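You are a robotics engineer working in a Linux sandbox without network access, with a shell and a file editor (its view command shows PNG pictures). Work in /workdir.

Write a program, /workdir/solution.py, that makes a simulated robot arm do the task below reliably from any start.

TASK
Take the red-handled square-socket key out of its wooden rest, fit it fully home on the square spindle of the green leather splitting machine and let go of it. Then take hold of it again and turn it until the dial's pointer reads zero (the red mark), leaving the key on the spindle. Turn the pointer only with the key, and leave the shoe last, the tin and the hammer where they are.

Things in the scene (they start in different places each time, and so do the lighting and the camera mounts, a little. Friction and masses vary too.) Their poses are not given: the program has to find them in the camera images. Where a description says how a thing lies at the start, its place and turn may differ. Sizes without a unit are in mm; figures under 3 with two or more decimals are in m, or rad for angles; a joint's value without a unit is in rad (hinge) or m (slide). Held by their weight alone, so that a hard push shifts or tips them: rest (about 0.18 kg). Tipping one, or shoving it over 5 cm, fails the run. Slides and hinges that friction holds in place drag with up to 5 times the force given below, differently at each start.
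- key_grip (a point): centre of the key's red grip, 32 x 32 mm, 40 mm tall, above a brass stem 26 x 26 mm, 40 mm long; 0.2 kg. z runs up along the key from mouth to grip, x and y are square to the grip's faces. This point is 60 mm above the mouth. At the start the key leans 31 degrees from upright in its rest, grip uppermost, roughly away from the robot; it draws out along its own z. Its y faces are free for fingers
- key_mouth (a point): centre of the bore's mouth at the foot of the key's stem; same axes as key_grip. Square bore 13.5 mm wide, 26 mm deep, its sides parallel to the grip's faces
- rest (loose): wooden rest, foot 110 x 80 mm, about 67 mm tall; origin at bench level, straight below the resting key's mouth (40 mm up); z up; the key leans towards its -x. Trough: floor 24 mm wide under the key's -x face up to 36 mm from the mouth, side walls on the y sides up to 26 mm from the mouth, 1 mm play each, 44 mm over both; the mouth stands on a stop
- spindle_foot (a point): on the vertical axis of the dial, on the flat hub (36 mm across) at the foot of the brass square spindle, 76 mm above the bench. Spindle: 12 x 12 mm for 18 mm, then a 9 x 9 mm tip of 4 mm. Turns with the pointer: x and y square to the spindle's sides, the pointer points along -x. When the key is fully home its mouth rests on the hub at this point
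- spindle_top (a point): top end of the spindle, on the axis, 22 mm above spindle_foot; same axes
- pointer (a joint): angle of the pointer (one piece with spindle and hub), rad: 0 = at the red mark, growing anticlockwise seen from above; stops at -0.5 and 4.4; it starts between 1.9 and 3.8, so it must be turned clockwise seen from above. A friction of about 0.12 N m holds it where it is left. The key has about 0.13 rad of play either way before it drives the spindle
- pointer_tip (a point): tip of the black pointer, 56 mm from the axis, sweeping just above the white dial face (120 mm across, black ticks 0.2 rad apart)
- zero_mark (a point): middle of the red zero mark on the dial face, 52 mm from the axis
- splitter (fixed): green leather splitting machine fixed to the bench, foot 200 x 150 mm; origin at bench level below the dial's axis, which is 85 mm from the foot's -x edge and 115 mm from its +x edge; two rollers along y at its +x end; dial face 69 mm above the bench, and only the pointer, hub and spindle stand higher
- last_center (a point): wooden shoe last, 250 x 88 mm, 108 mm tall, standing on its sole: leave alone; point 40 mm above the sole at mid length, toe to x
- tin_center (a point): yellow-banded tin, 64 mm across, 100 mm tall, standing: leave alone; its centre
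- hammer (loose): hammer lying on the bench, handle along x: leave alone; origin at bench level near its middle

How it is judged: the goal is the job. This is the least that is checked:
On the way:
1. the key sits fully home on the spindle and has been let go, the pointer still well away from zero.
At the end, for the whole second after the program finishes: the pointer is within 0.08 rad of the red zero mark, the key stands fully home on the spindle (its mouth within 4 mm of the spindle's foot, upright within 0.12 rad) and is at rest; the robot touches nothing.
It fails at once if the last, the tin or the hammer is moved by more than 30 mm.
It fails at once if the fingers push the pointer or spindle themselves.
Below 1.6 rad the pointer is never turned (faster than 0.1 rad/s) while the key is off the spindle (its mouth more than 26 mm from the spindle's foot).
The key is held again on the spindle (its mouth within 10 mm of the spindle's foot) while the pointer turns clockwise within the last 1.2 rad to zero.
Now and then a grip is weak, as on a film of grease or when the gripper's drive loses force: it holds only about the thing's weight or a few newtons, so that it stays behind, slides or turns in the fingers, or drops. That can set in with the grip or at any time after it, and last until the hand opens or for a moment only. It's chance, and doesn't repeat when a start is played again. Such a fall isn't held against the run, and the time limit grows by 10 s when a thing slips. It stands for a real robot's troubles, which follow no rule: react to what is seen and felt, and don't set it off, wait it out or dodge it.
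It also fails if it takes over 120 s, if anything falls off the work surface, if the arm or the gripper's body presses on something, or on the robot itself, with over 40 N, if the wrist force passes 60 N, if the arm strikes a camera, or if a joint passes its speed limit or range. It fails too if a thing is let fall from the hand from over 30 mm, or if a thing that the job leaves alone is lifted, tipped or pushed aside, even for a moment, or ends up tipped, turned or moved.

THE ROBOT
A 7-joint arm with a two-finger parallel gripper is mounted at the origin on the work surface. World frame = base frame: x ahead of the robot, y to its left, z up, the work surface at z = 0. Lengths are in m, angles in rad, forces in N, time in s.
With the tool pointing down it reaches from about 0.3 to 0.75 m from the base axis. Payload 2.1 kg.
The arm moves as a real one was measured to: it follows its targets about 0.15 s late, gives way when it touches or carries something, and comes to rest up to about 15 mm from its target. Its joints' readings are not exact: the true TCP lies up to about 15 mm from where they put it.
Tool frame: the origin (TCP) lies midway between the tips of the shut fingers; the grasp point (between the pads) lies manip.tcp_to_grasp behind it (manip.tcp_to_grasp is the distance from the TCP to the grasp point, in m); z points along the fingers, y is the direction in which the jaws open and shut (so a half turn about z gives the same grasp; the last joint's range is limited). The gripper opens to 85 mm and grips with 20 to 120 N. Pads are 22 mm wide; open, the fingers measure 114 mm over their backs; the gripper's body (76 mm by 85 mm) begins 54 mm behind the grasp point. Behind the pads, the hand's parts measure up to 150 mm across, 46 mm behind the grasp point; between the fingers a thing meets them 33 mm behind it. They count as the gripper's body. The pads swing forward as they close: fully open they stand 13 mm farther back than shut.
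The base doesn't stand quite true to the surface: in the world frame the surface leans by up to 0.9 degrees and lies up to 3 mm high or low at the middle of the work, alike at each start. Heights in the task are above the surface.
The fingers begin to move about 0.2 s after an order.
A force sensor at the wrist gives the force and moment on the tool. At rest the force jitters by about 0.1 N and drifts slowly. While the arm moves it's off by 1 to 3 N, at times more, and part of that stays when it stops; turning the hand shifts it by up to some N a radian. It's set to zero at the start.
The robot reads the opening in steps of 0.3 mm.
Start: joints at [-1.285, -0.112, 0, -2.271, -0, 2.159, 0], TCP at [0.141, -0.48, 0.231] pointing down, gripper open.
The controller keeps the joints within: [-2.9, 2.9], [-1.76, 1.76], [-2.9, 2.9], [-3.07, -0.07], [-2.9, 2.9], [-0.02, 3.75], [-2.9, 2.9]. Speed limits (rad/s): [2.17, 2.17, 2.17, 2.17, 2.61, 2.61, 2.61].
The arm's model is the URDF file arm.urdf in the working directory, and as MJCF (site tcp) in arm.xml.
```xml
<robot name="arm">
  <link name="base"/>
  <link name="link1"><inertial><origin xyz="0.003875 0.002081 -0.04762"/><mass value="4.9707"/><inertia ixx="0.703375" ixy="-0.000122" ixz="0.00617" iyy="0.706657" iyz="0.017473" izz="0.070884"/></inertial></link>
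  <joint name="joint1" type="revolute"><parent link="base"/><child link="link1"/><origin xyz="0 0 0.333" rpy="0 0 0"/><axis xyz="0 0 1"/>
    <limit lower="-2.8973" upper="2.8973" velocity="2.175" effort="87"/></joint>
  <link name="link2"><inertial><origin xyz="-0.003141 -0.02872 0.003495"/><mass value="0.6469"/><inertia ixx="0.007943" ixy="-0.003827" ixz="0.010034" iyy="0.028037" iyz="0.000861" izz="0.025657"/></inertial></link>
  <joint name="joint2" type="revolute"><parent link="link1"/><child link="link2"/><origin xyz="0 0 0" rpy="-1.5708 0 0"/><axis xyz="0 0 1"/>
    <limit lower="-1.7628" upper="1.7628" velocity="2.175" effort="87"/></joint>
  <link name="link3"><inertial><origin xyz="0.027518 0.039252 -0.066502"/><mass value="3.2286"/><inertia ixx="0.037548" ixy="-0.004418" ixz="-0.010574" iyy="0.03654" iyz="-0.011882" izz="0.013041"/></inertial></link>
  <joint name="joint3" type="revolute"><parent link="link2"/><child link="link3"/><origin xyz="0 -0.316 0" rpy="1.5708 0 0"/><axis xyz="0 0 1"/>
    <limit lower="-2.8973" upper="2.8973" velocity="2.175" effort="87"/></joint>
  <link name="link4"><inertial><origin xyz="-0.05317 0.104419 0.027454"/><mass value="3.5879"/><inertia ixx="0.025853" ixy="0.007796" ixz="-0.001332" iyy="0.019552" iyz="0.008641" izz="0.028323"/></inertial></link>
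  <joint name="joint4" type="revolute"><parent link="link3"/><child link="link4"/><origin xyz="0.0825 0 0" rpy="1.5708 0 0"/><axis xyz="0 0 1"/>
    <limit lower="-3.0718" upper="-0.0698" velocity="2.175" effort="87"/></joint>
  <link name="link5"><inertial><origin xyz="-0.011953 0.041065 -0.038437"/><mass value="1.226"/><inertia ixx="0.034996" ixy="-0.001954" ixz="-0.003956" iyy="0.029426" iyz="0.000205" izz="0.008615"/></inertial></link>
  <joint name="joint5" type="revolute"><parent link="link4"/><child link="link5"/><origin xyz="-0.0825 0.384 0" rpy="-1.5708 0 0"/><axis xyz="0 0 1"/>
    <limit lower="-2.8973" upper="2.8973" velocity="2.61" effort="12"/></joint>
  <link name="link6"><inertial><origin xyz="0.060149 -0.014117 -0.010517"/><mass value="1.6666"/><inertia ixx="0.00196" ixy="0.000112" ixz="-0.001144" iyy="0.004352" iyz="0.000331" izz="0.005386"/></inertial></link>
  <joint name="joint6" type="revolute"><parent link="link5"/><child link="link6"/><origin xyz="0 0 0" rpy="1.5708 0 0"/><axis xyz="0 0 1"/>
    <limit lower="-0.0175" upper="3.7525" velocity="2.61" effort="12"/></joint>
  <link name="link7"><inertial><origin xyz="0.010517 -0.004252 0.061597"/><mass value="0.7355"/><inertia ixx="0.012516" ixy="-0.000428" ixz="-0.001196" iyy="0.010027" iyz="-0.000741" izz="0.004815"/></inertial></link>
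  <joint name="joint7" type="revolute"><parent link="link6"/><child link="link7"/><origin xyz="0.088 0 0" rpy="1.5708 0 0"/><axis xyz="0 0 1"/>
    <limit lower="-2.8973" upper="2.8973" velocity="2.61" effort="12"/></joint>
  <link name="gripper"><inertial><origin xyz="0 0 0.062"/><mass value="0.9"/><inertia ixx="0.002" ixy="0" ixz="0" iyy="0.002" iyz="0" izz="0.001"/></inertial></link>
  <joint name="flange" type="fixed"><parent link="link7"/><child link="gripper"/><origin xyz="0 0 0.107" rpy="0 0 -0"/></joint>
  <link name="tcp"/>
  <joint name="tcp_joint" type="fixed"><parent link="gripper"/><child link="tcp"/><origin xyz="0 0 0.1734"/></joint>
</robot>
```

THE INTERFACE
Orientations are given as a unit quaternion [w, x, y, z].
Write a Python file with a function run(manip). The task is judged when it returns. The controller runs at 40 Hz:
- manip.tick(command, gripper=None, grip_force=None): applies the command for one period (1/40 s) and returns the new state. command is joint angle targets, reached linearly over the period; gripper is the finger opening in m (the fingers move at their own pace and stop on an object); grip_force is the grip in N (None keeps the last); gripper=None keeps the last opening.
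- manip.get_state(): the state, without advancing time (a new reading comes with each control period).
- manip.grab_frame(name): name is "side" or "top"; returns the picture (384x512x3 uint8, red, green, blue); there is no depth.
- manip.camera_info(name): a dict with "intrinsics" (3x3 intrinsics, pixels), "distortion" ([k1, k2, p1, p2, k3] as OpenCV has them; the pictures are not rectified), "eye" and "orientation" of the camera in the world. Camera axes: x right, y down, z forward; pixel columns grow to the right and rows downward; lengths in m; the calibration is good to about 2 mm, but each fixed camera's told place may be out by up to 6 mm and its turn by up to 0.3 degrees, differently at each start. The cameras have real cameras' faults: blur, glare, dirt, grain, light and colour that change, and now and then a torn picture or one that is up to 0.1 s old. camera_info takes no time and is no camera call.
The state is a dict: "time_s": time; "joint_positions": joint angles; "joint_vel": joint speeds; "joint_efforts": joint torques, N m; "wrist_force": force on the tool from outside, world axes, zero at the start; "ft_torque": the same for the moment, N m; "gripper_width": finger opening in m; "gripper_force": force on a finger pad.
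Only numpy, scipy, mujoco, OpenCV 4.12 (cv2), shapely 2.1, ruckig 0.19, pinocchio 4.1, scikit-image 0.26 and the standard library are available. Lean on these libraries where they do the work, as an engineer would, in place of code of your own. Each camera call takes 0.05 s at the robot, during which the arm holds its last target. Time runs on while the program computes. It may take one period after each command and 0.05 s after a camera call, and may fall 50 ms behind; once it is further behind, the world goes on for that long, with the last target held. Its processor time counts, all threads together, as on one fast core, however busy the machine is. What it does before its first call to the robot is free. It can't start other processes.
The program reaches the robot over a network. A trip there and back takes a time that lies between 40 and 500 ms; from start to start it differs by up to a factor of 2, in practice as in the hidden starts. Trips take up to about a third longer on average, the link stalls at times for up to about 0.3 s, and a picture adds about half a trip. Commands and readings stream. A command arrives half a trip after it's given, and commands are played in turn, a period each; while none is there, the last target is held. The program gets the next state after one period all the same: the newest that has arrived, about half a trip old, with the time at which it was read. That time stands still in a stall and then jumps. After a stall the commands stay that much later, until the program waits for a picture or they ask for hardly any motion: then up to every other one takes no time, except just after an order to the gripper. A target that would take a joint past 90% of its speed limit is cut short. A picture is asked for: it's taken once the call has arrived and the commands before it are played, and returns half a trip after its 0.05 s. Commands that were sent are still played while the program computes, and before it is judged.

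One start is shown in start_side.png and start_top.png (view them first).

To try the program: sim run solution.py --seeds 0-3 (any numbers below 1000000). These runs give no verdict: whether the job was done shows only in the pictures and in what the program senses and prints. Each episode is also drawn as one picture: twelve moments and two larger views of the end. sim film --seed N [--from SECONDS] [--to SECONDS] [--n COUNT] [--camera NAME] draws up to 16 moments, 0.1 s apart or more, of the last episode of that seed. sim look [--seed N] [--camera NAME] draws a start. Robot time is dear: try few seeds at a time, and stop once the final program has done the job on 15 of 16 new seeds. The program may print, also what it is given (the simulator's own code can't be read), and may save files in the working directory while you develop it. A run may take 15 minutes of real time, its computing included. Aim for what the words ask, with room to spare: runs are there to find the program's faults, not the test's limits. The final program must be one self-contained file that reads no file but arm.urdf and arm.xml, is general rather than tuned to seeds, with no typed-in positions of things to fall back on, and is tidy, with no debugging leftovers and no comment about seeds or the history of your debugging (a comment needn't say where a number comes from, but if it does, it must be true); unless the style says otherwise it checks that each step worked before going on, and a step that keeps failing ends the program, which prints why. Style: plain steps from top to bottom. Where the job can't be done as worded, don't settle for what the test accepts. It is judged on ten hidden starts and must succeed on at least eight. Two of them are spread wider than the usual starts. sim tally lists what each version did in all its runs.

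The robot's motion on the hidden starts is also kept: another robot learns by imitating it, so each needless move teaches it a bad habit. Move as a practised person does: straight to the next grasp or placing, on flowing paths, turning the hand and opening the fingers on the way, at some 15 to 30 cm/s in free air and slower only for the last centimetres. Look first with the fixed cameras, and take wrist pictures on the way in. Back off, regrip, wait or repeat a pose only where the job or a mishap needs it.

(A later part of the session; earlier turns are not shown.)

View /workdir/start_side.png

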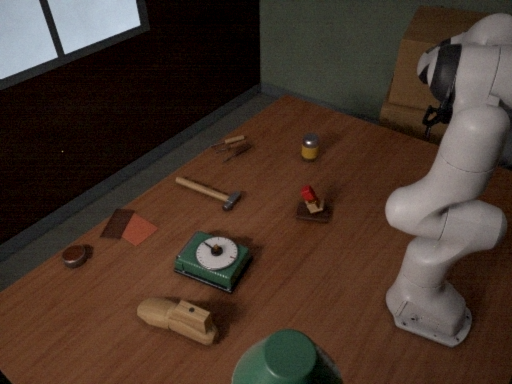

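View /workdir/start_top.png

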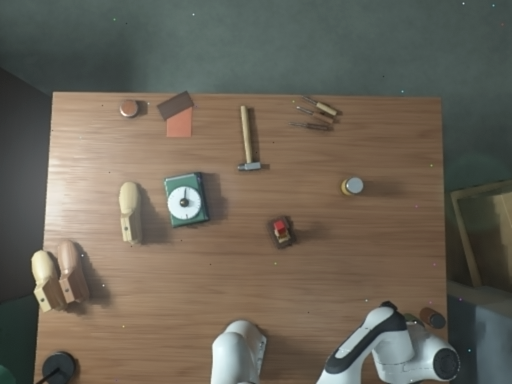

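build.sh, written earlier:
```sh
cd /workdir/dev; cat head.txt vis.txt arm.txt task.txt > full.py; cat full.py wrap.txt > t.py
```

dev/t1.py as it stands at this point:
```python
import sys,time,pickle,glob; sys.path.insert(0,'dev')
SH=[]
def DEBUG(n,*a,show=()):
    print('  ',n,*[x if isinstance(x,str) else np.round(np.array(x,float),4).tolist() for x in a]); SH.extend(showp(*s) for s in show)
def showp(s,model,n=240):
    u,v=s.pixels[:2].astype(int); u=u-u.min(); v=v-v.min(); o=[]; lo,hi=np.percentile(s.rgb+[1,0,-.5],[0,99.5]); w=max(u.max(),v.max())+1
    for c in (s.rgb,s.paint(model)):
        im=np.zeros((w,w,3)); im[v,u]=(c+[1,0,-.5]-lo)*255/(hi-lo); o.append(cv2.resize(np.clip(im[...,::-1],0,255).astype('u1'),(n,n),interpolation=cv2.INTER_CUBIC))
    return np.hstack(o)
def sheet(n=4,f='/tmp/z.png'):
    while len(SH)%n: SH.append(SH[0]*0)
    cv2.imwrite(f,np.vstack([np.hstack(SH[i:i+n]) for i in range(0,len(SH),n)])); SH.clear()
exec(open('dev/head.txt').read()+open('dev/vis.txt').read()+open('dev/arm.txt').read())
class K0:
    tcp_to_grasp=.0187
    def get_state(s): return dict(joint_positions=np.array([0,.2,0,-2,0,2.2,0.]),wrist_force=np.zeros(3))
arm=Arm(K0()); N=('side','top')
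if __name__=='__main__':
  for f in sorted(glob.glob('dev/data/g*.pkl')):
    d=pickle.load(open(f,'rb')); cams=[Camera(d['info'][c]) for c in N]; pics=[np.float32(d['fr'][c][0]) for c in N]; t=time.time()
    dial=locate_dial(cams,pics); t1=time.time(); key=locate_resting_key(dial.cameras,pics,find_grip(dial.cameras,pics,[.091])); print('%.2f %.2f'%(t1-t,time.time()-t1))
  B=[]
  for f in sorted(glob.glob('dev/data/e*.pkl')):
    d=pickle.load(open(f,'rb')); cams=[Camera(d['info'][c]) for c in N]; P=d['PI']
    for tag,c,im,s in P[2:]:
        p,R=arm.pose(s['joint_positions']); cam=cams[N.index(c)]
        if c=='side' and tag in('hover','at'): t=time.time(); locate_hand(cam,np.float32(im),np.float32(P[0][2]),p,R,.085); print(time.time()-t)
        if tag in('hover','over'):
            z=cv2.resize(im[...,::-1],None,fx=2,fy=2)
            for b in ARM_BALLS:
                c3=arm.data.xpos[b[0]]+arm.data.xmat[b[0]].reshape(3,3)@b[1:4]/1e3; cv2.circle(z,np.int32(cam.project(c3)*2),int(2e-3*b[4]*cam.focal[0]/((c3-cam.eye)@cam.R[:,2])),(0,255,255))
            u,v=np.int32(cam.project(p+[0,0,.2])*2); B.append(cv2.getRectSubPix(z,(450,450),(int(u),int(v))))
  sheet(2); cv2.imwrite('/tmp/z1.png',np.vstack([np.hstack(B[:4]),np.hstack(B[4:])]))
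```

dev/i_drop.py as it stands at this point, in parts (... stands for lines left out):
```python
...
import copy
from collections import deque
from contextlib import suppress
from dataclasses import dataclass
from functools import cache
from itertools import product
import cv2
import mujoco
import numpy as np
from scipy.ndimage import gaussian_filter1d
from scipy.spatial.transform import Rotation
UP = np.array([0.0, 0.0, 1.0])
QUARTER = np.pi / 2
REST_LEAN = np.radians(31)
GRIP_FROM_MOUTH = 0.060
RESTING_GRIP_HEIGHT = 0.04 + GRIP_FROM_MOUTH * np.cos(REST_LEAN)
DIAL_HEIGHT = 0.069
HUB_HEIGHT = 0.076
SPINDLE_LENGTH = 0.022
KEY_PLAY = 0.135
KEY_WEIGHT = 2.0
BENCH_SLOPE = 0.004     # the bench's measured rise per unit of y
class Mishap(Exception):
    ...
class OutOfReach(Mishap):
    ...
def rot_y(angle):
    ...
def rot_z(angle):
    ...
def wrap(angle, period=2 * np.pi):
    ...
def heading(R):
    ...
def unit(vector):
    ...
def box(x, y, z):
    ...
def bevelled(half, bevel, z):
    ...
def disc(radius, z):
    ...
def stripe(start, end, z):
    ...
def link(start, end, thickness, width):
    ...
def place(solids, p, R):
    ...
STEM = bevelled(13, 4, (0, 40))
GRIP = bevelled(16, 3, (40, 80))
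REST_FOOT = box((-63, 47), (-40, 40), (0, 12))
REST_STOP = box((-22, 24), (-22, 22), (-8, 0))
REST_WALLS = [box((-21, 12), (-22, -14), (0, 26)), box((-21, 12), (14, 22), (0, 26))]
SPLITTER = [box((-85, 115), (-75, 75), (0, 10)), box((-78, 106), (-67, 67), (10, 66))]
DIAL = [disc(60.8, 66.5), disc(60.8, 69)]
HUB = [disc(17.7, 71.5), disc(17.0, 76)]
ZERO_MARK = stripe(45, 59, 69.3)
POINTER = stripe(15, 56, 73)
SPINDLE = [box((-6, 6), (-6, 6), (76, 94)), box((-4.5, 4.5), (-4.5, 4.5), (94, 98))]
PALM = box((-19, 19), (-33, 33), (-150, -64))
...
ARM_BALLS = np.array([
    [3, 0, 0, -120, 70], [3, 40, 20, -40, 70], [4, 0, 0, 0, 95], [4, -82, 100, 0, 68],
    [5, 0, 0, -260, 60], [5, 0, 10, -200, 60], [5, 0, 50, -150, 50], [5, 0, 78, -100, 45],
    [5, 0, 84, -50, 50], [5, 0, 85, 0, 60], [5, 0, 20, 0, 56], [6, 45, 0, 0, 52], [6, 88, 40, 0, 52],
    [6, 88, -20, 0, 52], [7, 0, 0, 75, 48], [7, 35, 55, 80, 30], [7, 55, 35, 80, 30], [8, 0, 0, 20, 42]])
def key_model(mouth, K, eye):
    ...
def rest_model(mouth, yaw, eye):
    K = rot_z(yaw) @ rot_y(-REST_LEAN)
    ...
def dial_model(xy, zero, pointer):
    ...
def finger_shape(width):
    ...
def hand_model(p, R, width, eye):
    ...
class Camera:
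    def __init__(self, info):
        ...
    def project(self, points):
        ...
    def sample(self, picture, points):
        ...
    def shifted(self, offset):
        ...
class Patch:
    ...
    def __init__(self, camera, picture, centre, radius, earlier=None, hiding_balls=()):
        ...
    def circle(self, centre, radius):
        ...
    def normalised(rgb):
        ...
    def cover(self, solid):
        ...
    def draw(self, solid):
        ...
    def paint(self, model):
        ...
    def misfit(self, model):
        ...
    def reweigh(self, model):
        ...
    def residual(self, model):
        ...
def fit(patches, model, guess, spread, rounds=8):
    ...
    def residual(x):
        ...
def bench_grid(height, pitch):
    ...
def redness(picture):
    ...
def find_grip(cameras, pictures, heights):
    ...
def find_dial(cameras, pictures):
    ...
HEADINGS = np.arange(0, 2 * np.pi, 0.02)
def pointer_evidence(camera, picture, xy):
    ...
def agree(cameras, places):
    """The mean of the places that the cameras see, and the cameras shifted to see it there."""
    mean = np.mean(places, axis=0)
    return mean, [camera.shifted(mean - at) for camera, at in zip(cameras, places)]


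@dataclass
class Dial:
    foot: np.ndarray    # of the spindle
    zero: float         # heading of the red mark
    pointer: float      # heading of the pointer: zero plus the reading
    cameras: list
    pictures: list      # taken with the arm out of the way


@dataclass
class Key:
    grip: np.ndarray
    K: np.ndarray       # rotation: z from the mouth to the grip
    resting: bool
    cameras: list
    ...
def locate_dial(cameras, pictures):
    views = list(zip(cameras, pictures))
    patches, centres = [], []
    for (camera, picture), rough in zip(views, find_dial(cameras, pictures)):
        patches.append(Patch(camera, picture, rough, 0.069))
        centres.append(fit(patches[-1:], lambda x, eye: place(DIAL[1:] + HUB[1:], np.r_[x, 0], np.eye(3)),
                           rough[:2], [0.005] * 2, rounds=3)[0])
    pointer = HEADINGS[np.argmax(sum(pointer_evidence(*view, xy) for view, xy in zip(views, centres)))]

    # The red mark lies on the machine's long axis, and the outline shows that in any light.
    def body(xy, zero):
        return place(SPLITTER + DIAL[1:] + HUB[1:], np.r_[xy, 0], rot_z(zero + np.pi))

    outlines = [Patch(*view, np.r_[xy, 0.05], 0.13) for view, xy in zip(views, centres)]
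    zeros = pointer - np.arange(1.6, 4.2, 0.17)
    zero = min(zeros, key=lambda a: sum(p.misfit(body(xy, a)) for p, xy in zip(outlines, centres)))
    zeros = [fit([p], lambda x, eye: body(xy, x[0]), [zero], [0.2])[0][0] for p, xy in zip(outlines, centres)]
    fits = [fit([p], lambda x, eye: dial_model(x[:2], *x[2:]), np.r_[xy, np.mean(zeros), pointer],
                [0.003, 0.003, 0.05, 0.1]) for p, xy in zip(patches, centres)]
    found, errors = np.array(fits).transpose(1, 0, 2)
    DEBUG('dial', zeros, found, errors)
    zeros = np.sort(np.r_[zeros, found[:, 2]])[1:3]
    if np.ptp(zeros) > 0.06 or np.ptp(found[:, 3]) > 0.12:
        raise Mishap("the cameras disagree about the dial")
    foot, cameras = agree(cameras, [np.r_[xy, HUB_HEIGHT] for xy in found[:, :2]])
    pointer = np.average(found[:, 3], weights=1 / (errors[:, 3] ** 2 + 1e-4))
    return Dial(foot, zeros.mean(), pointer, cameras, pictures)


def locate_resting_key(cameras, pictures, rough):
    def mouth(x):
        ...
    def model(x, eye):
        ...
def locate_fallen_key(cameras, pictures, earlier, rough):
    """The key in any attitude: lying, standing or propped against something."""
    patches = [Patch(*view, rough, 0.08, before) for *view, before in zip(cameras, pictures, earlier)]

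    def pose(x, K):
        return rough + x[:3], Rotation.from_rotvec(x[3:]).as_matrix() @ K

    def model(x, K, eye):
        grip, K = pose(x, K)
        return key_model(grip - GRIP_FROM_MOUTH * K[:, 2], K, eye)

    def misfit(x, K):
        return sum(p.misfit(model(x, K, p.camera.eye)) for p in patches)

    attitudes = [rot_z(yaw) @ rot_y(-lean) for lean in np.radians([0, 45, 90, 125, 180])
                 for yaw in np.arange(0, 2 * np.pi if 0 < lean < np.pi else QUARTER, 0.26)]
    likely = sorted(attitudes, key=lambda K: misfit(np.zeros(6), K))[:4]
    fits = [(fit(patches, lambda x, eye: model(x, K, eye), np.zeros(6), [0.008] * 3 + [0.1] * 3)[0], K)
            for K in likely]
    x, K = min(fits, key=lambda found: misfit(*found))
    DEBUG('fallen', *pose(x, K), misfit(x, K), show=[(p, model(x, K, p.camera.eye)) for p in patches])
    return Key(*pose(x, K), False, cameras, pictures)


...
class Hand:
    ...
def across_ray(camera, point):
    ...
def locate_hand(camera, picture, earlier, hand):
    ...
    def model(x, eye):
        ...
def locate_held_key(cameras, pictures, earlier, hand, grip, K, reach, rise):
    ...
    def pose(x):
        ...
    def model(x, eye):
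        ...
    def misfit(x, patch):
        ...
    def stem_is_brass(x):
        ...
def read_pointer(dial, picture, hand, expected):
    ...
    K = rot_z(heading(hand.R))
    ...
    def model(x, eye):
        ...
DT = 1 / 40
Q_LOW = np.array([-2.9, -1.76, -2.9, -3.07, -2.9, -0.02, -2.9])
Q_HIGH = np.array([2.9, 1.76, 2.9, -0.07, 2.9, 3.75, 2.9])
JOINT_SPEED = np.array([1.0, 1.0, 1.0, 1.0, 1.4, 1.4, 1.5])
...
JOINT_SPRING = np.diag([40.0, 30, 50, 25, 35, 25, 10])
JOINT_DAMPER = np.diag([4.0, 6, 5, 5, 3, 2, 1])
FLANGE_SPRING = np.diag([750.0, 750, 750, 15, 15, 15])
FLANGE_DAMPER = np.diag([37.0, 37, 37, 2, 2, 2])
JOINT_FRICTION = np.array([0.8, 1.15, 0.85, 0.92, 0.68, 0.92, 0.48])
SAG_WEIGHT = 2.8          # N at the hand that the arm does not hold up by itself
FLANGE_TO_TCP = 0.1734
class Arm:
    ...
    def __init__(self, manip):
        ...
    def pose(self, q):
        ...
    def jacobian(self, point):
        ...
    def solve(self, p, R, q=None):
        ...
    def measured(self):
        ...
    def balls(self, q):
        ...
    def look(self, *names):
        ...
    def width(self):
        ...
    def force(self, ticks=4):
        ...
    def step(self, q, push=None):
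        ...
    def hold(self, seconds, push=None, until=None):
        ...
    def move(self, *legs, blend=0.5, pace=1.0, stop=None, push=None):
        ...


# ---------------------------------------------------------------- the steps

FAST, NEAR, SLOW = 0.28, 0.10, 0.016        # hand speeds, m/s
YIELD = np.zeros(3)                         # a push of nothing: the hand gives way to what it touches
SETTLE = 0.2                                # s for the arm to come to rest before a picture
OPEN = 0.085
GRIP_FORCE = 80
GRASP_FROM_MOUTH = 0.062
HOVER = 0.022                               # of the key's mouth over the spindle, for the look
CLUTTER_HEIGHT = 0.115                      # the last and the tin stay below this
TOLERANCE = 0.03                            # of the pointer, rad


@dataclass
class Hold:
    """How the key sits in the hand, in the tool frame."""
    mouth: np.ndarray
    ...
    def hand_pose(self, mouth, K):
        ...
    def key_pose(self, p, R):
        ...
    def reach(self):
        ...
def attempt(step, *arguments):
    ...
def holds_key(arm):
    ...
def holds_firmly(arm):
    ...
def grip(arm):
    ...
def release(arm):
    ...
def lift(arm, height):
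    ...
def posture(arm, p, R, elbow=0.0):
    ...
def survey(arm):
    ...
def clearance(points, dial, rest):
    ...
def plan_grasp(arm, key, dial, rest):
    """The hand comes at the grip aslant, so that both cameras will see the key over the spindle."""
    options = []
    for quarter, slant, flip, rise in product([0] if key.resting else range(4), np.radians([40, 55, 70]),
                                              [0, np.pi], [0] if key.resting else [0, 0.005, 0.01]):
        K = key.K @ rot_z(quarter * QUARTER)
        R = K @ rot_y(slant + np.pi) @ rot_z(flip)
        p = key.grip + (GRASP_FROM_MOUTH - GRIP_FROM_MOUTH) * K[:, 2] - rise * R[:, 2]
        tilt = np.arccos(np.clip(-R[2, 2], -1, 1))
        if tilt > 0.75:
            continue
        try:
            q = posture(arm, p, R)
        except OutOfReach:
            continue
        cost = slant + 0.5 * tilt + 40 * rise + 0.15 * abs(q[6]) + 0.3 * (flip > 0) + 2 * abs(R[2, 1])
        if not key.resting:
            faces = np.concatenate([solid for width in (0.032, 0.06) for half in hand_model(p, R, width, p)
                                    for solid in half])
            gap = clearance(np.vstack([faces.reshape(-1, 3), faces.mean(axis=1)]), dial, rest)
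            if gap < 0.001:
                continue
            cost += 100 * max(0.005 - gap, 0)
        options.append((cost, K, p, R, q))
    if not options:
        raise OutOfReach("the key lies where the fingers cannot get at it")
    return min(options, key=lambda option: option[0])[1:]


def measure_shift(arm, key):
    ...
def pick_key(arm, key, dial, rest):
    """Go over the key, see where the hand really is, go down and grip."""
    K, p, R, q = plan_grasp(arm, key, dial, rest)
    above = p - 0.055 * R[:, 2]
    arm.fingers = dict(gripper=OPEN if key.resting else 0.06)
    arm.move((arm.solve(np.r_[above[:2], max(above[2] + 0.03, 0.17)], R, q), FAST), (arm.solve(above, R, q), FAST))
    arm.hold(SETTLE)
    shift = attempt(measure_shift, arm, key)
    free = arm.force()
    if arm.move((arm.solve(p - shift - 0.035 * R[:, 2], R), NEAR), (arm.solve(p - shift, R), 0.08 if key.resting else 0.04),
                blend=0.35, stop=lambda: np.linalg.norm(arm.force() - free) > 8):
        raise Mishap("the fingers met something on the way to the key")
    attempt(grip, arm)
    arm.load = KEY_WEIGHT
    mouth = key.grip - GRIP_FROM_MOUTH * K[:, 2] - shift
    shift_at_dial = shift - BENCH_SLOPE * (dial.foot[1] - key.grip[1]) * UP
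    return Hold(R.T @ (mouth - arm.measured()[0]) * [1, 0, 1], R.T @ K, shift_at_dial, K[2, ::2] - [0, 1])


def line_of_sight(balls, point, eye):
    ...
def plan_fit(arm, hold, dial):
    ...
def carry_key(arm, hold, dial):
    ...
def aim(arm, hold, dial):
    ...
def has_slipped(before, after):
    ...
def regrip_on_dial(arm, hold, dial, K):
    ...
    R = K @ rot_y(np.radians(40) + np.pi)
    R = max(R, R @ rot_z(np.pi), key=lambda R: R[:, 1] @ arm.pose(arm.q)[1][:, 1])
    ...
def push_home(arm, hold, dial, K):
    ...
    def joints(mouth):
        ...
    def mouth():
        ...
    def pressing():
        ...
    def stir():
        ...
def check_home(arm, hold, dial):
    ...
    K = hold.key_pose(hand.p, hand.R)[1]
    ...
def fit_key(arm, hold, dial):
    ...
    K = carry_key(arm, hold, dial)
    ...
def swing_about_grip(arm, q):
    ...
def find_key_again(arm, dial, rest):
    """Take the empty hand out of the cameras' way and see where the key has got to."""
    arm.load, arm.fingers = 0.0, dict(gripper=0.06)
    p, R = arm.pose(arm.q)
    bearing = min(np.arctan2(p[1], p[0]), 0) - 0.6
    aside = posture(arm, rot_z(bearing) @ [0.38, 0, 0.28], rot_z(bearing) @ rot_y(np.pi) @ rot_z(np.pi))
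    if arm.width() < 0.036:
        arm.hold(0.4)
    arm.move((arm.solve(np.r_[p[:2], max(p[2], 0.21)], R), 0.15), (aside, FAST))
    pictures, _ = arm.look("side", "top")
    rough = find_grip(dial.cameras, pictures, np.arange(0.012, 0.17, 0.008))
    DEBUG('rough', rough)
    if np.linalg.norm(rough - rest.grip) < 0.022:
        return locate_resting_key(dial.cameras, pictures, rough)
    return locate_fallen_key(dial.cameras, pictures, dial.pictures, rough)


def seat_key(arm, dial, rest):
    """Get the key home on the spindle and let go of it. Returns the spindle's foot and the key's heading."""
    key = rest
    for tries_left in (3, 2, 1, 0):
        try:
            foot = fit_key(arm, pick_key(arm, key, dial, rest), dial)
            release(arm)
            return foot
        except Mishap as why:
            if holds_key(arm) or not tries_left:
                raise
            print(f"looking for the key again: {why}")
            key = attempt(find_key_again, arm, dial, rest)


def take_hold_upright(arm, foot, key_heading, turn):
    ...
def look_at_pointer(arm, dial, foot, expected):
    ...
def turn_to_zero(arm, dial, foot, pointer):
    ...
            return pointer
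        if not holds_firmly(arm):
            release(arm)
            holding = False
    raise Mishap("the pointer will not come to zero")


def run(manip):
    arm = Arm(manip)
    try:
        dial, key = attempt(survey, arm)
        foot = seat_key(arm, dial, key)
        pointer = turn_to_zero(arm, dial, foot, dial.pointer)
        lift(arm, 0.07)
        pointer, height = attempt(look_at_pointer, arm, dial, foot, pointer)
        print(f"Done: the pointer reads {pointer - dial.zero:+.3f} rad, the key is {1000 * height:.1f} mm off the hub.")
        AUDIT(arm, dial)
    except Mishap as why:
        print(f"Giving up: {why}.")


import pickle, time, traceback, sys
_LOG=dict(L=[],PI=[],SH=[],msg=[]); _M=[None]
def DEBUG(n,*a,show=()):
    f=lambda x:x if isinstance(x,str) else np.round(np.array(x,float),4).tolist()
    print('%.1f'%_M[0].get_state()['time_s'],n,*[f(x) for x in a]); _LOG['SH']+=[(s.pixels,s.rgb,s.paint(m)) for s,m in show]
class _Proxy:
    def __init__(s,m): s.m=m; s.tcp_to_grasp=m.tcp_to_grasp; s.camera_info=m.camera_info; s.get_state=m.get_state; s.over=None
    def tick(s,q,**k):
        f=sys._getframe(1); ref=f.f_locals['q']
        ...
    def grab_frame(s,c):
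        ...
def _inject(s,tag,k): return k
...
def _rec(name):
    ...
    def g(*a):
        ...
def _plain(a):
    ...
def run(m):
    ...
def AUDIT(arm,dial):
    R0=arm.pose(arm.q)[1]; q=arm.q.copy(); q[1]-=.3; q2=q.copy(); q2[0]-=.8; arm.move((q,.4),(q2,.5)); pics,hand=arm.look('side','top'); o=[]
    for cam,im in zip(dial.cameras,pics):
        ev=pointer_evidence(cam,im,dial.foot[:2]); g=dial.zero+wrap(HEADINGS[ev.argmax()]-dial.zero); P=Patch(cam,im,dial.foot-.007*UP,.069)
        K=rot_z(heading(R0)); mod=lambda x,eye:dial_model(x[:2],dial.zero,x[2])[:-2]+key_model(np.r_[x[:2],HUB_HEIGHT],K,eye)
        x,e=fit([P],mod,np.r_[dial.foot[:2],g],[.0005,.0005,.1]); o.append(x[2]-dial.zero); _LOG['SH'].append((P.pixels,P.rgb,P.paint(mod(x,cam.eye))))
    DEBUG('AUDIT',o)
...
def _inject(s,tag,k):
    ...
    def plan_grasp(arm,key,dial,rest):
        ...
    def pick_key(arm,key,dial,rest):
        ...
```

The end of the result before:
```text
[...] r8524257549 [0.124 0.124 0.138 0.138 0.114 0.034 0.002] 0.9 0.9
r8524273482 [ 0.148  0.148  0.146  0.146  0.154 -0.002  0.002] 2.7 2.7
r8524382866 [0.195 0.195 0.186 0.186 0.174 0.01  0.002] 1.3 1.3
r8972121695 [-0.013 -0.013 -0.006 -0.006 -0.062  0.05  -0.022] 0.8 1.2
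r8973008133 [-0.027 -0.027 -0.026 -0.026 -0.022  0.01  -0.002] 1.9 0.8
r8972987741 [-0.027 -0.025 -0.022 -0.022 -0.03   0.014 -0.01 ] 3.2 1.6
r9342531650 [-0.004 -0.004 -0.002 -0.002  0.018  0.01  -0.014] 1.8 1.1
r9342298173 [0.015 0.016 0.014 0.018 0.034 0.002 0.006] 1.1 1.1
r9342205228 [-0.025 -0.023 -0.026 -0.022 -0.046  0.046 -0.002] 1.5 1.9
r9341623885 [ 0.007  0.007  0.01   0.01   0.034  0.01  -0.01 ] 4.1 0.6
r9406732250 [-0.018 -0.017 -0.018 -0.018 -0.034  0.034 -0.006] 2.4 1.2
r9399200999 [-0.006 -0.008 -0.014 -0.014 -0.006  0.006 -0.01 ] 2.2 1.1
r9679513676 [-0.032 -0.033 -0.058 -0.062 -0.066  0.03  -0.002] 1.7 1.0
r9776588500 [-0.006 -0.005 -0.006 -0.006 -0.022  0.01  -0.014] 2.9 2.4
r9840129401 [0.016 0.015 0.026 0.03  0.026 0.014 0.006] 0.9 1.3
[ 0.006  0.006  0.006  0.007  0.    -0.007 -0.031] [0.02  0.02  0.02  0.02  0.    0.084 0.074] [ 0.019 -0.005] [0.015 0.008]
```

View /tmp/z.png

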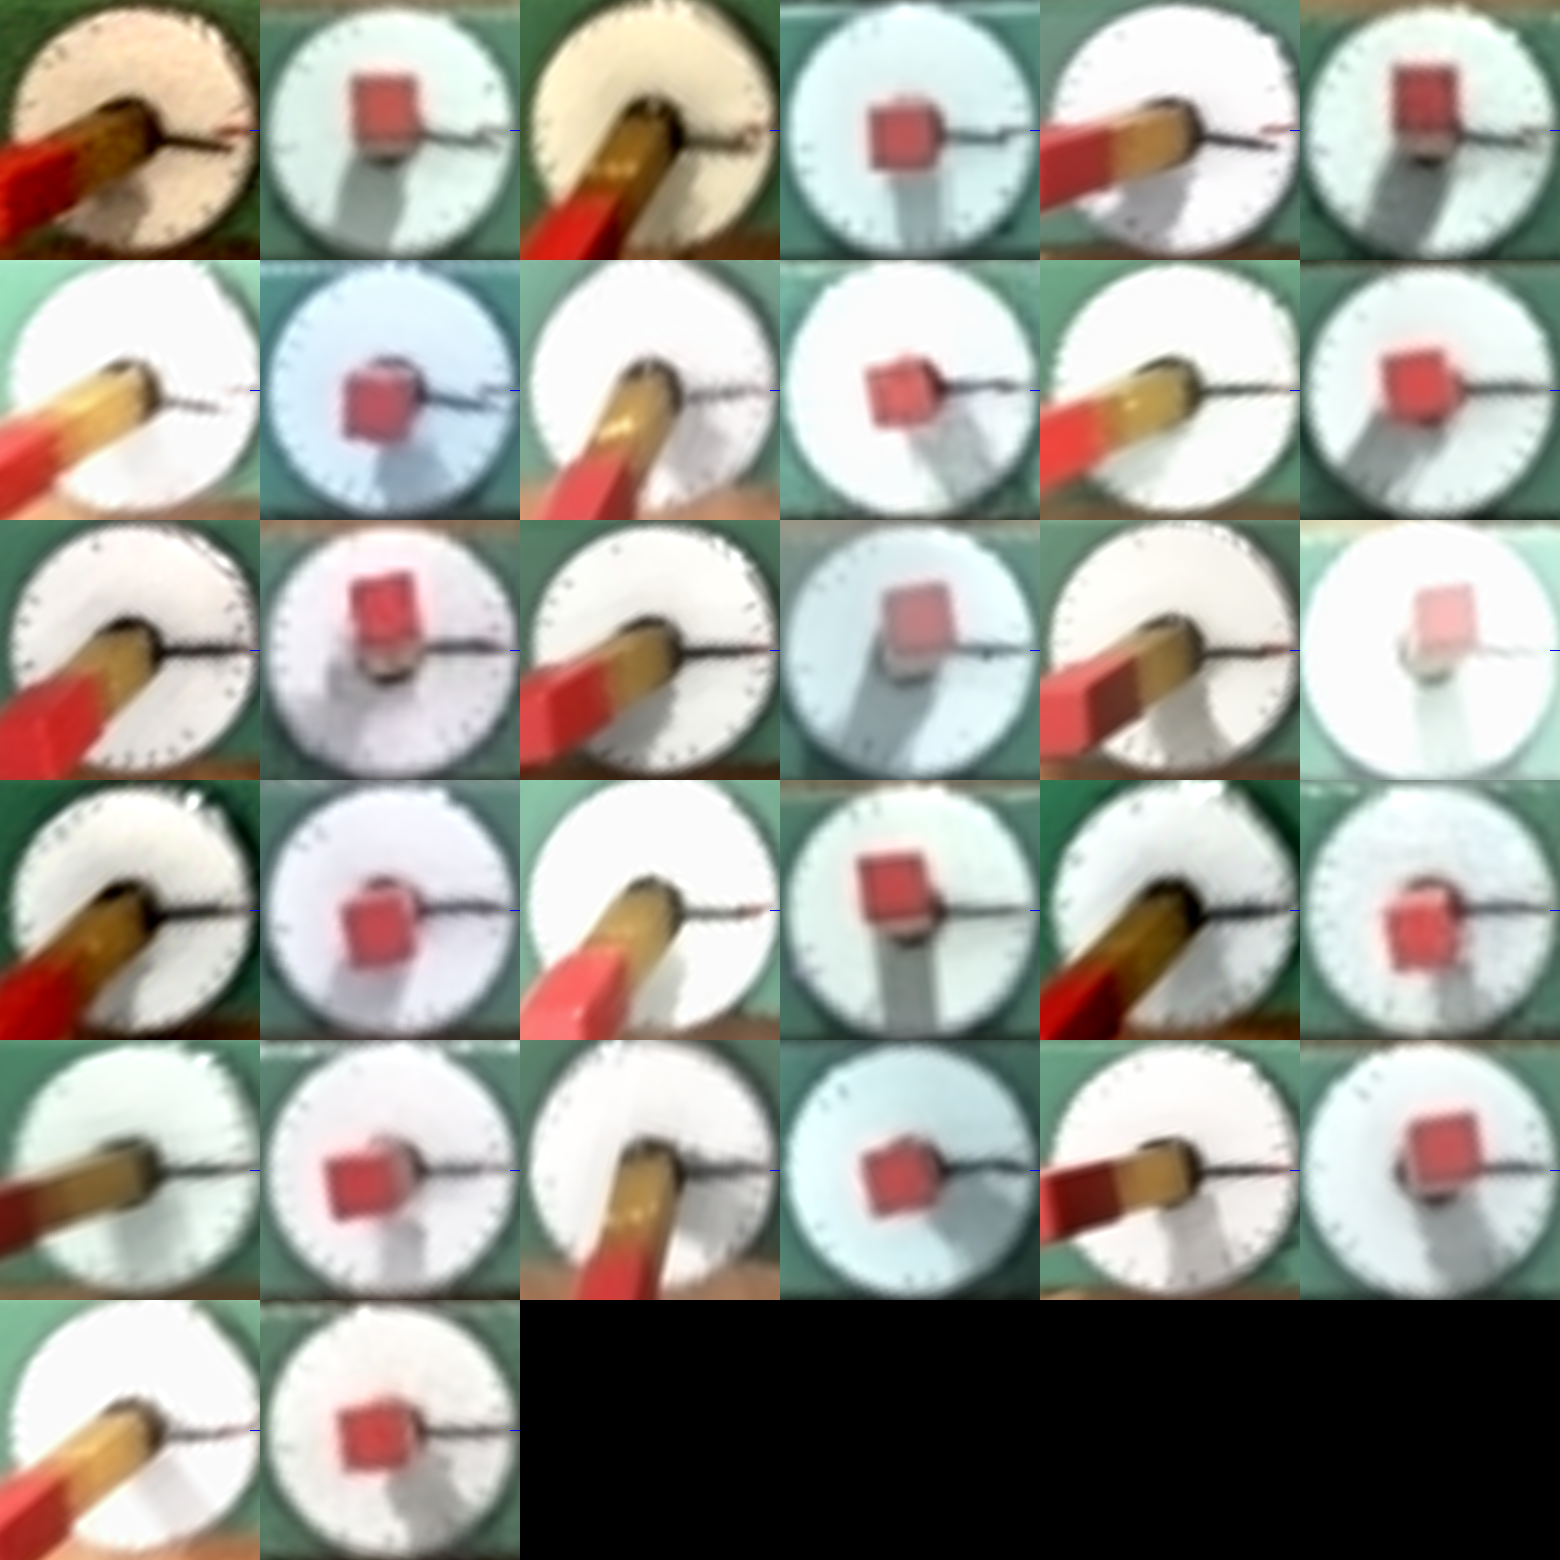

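```bash
cd /workdir; python - <<'E'
s=open('dev/vis.txt').read()
s=s.replace("""    cameras: list
    pictures: list      # taken""","""    skew: float         # how far the side camera misplaces headings near the mark
    cameras: list
    pictures: list      # taken""")
s=s.replace("return Dial(foot, zeros.mean(), pointer, cameras, pictures)","skew = np.clip(found[0, 2] - zeros.mean(), -0.03, 0.03)\n    return Dial(foot, zeros.mean(), pointer, skew, cameras, pictures)")
s=s.replace("return x[0], np.linalg.norm(x[1:])","return x[0] - dial.skew, np.linalg.norm(x[1:])").replace("dial_model(dial.foot[:2], dial.zero, x[0])","dial_model(dial.foot[:2], dial.zero + dial.skew, x[0])")
s=s.replace("""    return Key(*pose(x, K), False, cameras, pictures)""","""    grip, K = pose(x, K)
    if grip[2] < 0.027 and abs(K[2, 2]) < 0.25:     # flat on the bench
        grip, K = np.r_[grip[:2], 0.016], rot_z(np.arctan2(-K[1, 2], -K[0, 2])) @ rot_y(-QUARTER)
    return Key(grip, K, False, cameras, pictures)""")
open('dev/vis.txt','w').write(s)
s=open('dev/task.txt').read()
s=s.replace("OPEN = 0.085\n","OPEN, NARROW = 0.085, 0.054                 # finger openings; narrow for a fallen key\n").replace("OPEN if key.resting else 0.06","OPEN if key.resting else NARROW").replace("(0.032, 0.06)","(0.032, NARROW)").replace("dict(gripper=0.06)","dict(gripper=NARROW)").replace("TOLERANCE = 0.03 ","TOLERANCE = 0.025")
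s=s.replace("bearing = min(np.arctan2(p[1], p[0]), 0) - 0.6","bearing = np.clip(np.arctan2(p[1], p[0]) - 0.6, -1.2, -0.6)")
s=s.replace("""    if arm.width() < 0.036:
        arm.hold(0.4)
    arm.move((arm.solve(np.r_[p[:2], max(p[2], 0.21)], R), 0.15), (aside, FAST))
""","""    arm.move((arm.solve(np.r_[p[:2], max(p[2], 0.21)], R), 0.15), (aside, FAST))
    arm.hold(SETTLE)
""")
s=s.replace("""            foot = fit_key(arm, pick_key(arm, key, dial, rest), dial)
            release(arm)
            return foot
        except Mishap as why:
            if holds_key(arm) or not tries_left:""","""            foot = fit_key(arm, pick_key(arm, key, dial, rest), dial)
            release(arm)
            return foot
        except Mishap as why:
            if isinstance(why, OutOfReach) or holds_key(arm) or not tries_left:""").replace("""Returns the spindle's foot and the key's heading.""","Returns the spindle's foot.")
a=s.index("def run(manip)")
s=s[:a]+'''def run(manip):
    arm = Arm(manip)
    try:
        dial, key = attempt(survey, arm)
        foot = seat_key(arm, dial, key)
        pointer = dial.pointer
        for _ in range(2):
            pointer = turn_to_zero(arm, dial, foot, pointer)
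            lift(arm, 0.07)
            pointer, from_home = attempt(look_at_pointer, arm, dial, foot, pointer)
            if abs(pointer - dial.zero) < 2 * TOLERANCE and from_home < 0.006:
                print(f"Done: the key is on the spindle and the pointer reads {pointer - dial.zero:+.3f} rad.")
                AUDIT(arm, dial)
                return
        raise Mishap("the key or the pointer did not stay where it was left")
    except Mishap as why:
        print(f"Giving up: {why}.")
'''
open('dev/task.txt','w').write(s)
s=open('dev/wrap.txt').read()
a=s.index("    for cam,im in zip(dial.cameras,pics)")
s=s[:a]+'''    for cam,im in zip(dial.cameras,pics):
        A=dial.zero+np.arange(-.5,.501,.004); P=np.r_[dial.foot[:2],.073]+np.stack([np.cos(A),np.sin(A),0*A],-1)[:,None]*np.arange(.03,.05,.001)[:,None]; uv=cam.project(P).astype('f4')
        v=cv2.remap(im,uv[...,0],uv[...,1],cv2.INTER_CUBIC).sum(-1).mean(1); o.append(A[(gaussian_filter1d(v,25)-gaussian_filter1d(v,8)).argmax()]-dial.zero)
    DEBUG('AUDIT',o)
'''
open('dev/wrap.txt','w').write(s)
E
sh dev/build.sh; OMP_NUM_THREADS=1 python dev/a13.py | tail -1; F="grep -v -e ' dial ' -e drawn -e slip? -e ' rest '"; (sim run dev/i_drop.py --seeds 5,13,8;  sim run dev/i_drop2.py --seeds 9) | eval $F; python dev/view.py 4
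```

```text
[-0.006 -0.005  0.006  0.007  0.    -0.007 -0.031] [0.015 0.015 0.02  0.02  0.    0.084 0.074] [ 0.019 -0.005] [0.015 0.008]
seed 5: ran (43.82 s, 2.06 s of it while the program computed)
  peaks (forces smoothed over 0.04 s; joint_speed as a share of its limit): {'wrist_N': 19.43, 'joint_speed': 0.61}
  printed:
    r96479202
    6.0 hand [-0.0075, -0.0061] 0.0513 0.1585
    7.9 plan [-0.5884, 0.4127, 0.0, -1.7983, 0.5132, 1.6926, -2.4823] 0.1097 0.0379
    INJECT drop
    looking for the key again: the key slipped out of the fingers
    13.0 rough [0.562, 0.104, 0.012]
    13.6 fallen [0.5613, 0.0979, 0.0112] [[-0.0335, 0.4515, 0.8916], [0.0731, -0.8886, 0.4528], [0.9968, 0.0804, -0.0033]] 0.1169
    17.0 hand [0.0014, -0.006] 0.0668 0.2321
    19.1 plan [-0.6834, 0.6041, 0.0, -1.5695, 0.6127, 1.4087, -2.5249] 0.1144 0.0844
    23.5 held [0.0032, 0.0025, 0.0, 0.0374, 0.0041, -0.0035] [0.0705, 0.0427] 0.1289 [1257.0, 529.0]
    25.1 touch [0.0002, 0.0004, 0.0035] [0.9998, 0.0204, 3.5547]
    27.6 in 2.5 [-0.0035, -0.0031, -0.0032]
    29.5 held [-0.0005, -0.0024, 0.0011, 0.0466, 0.0109, -0.0074] [0.0866] 0.1742 [1129.0]
    29.5 truth [-0.0043, -0.004, 0.0036] [-0.0022, 0.0035, 0.0043] [0.0121, -0.0, 0.0047] [-0.0006, 0.0002] [0.0096, -0.0389, 0.9992] [0.7809, -1.9505, 7.3002]
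    35.9 turn 0.0 -3.9905
    36.5 pointer 0.0749 [0.0001, 0.0015] exp 0.0 0.0707 0.0164 0.1217 0.0779
    37.1 turn 0.0 -0.0756
    37.8 pointer 0.0059 [-0.0002, 0.0008] exp 0.0 0.0107 0.013 0.1744 0.0749
    39.7 pointer -0.0003 [-0.0014, 0.0008] exp 0.0066 0.0107 0.0121 0.1671 0.0726
    Done: the key is on the spindle and the pointer reads +0.000 rad.
    42.4 AUDIT [0.008, 0.008]
    end 42.4
seed 13: ran (14.71 s, 1.38 s of it while the program computed)
  peaks (forces smoothed over 0.04 s; joint_speed as a share of its limit): {'wrist_N': 5.01, 'joint_speed': 0.61}
  printed:
    r97920291
    5.8 hand [0.0002, -0.0047] 0.0352 0.2159
    7.7 plan [-0.6759, 0.2303, 0.0, -2.1119, 0.8489, 2.1145, -2.1494] 0.1038 0.0451
    INJECT drop
    looking for the key again: the key slipped out of the fingers
    12.8 rough [0.634, -0.016, 0.012]
    13.2 fallen [0.6297, -0.0201, 0.0104] [[0.0113, 0.2013, 0.9795], [-0.15, -0.9681, 0.2007], [0.9886, -0.1492, 0.0193]] 0.1841
    Giving up: the arm cannot reach [ 0.668 -0.012  0.17 ].
    end 13.2
seed 8: ran (12.53 s, 1.22 s of it while the program computed)
  peaks (forces smoothed over 0.04 s; joint_speed as a share of its limit): {'wrist_N': 3.6, 'joint_speed': 0.33}
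  printed:
    r97944466
    4.0 hand [-0.0063, -0.0046] 0.0296 0.0992
    5.8 plan [0.2739, 0.1095, 0.0, -2.3313, 1.3484, 2.7862, -1.7786] 0.0846 0.0206
    INJECT drop
    looking for the key again: the key slipped out of the fingers
    10.7 rough [0.646, -0.076, 0.012]
    11.0 fallen [0.6449, -0.081, 0.0099] [[0.0567, 0.4102, 0.9102], [-0.1049, -0.9042, 0.4141], [0.9929, -0.1189, -0.0082]] 0.1282
    Giving up: the arm cannot reach [ 0.681 -0.065  0.17 ].
    end 11.0
3 run
seed 9: ran (39.73 s, 1.56 s of it while the program computed)
  peaks (forces smoothed over 0.04 s; joint_speed as a share of its limit): {'wrist_N': 14.77, 'joint_speed': 0.61}
  printed:
    r192349319
    4.9 hand [0.0013, -0.0072] 0.0259 0.0666
    6.7 plan [-0.1548, -0.0214, 0.0, -2.4905, 1.372, 2.7295, -1.8882] 0.0835 0.0246
    INJECT drop
    looking for the key again: the key slipped out of the fingers
    11.9 rough [0.538, -0.056, 0.132]
    12.4 fallen [0.5381, -0.055, 0.1357] [[0.8902, -0.4555, -0.0011], [0.4547, 0.8886, 0.0607], [-0.0267, -0.0546, 0.9982]] 0.0289
    15.3 hand [0.0093, -0.0052] 0.0702 0.1339
    17.2 plan [-0.7569, 0.5143, 0.5, -1.7137, 0.2514, 1.667, -2.414] 0.1096 0.0156
    19.8 held [-0.0014, 0.0014, 0.0026, 0.0098, 0.0028, -0.0014] [0.0485, 0.0506] 0.1218 [1373.0, 321.0]
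    21.6 touch [-0.0001, -0.0001, -0.0023] [0.0846, -0.8191, 4.3096]
    23.4 in 1.8 [0.0005, -0.0003, -0.0085]
    25.0 held [-0.0004, -0.0007, 0.001, 0.0111, 0.0069, -0.0041] [0.069] 0.1409 [1257.0]
    25.0 truth [0.0001, -0.0016, 0.002] [-0.0006, 0.0117, -0.0004] [0.0023, -0.0, 0.001] [-0.0008, 0.0002] [0.0046, -0.0075, 1.0] [-0.8939, -1.1862, 5.0914]
    30.9 turn 0.0 -3.7347
    31.4 pointer -0.0181 [0.0, -0.0004] exp 0.0 -0.0205 0.0075 0.1619 0.0855
    32.2 turn 0.0 0.4307
    32.8 pointer 0.0555 [-0.0003, 0.0004] exp 0.0 0.0395 0.0072 0.1664 0.0878
    33.5 turn 0.0 -0.3615
    34.1 pointer 0.0266 [0.0004, -0.0003] exp 0.0 0.0195 0.0206 0.0696 0.0919
    35.8 pointer 0.0311 [0.0003, 0.0007] exp -0.0034 0.0195 0.0068 0.1658 0.0838
    Done: the key is on the spindle and the pointer reads +0.001 rad.
    38.3 AUDIT [0.024, -0.012]
    end 38.3
1 run
['r97944466', 'r97920291', 'r96479202', 'r192349319']
```

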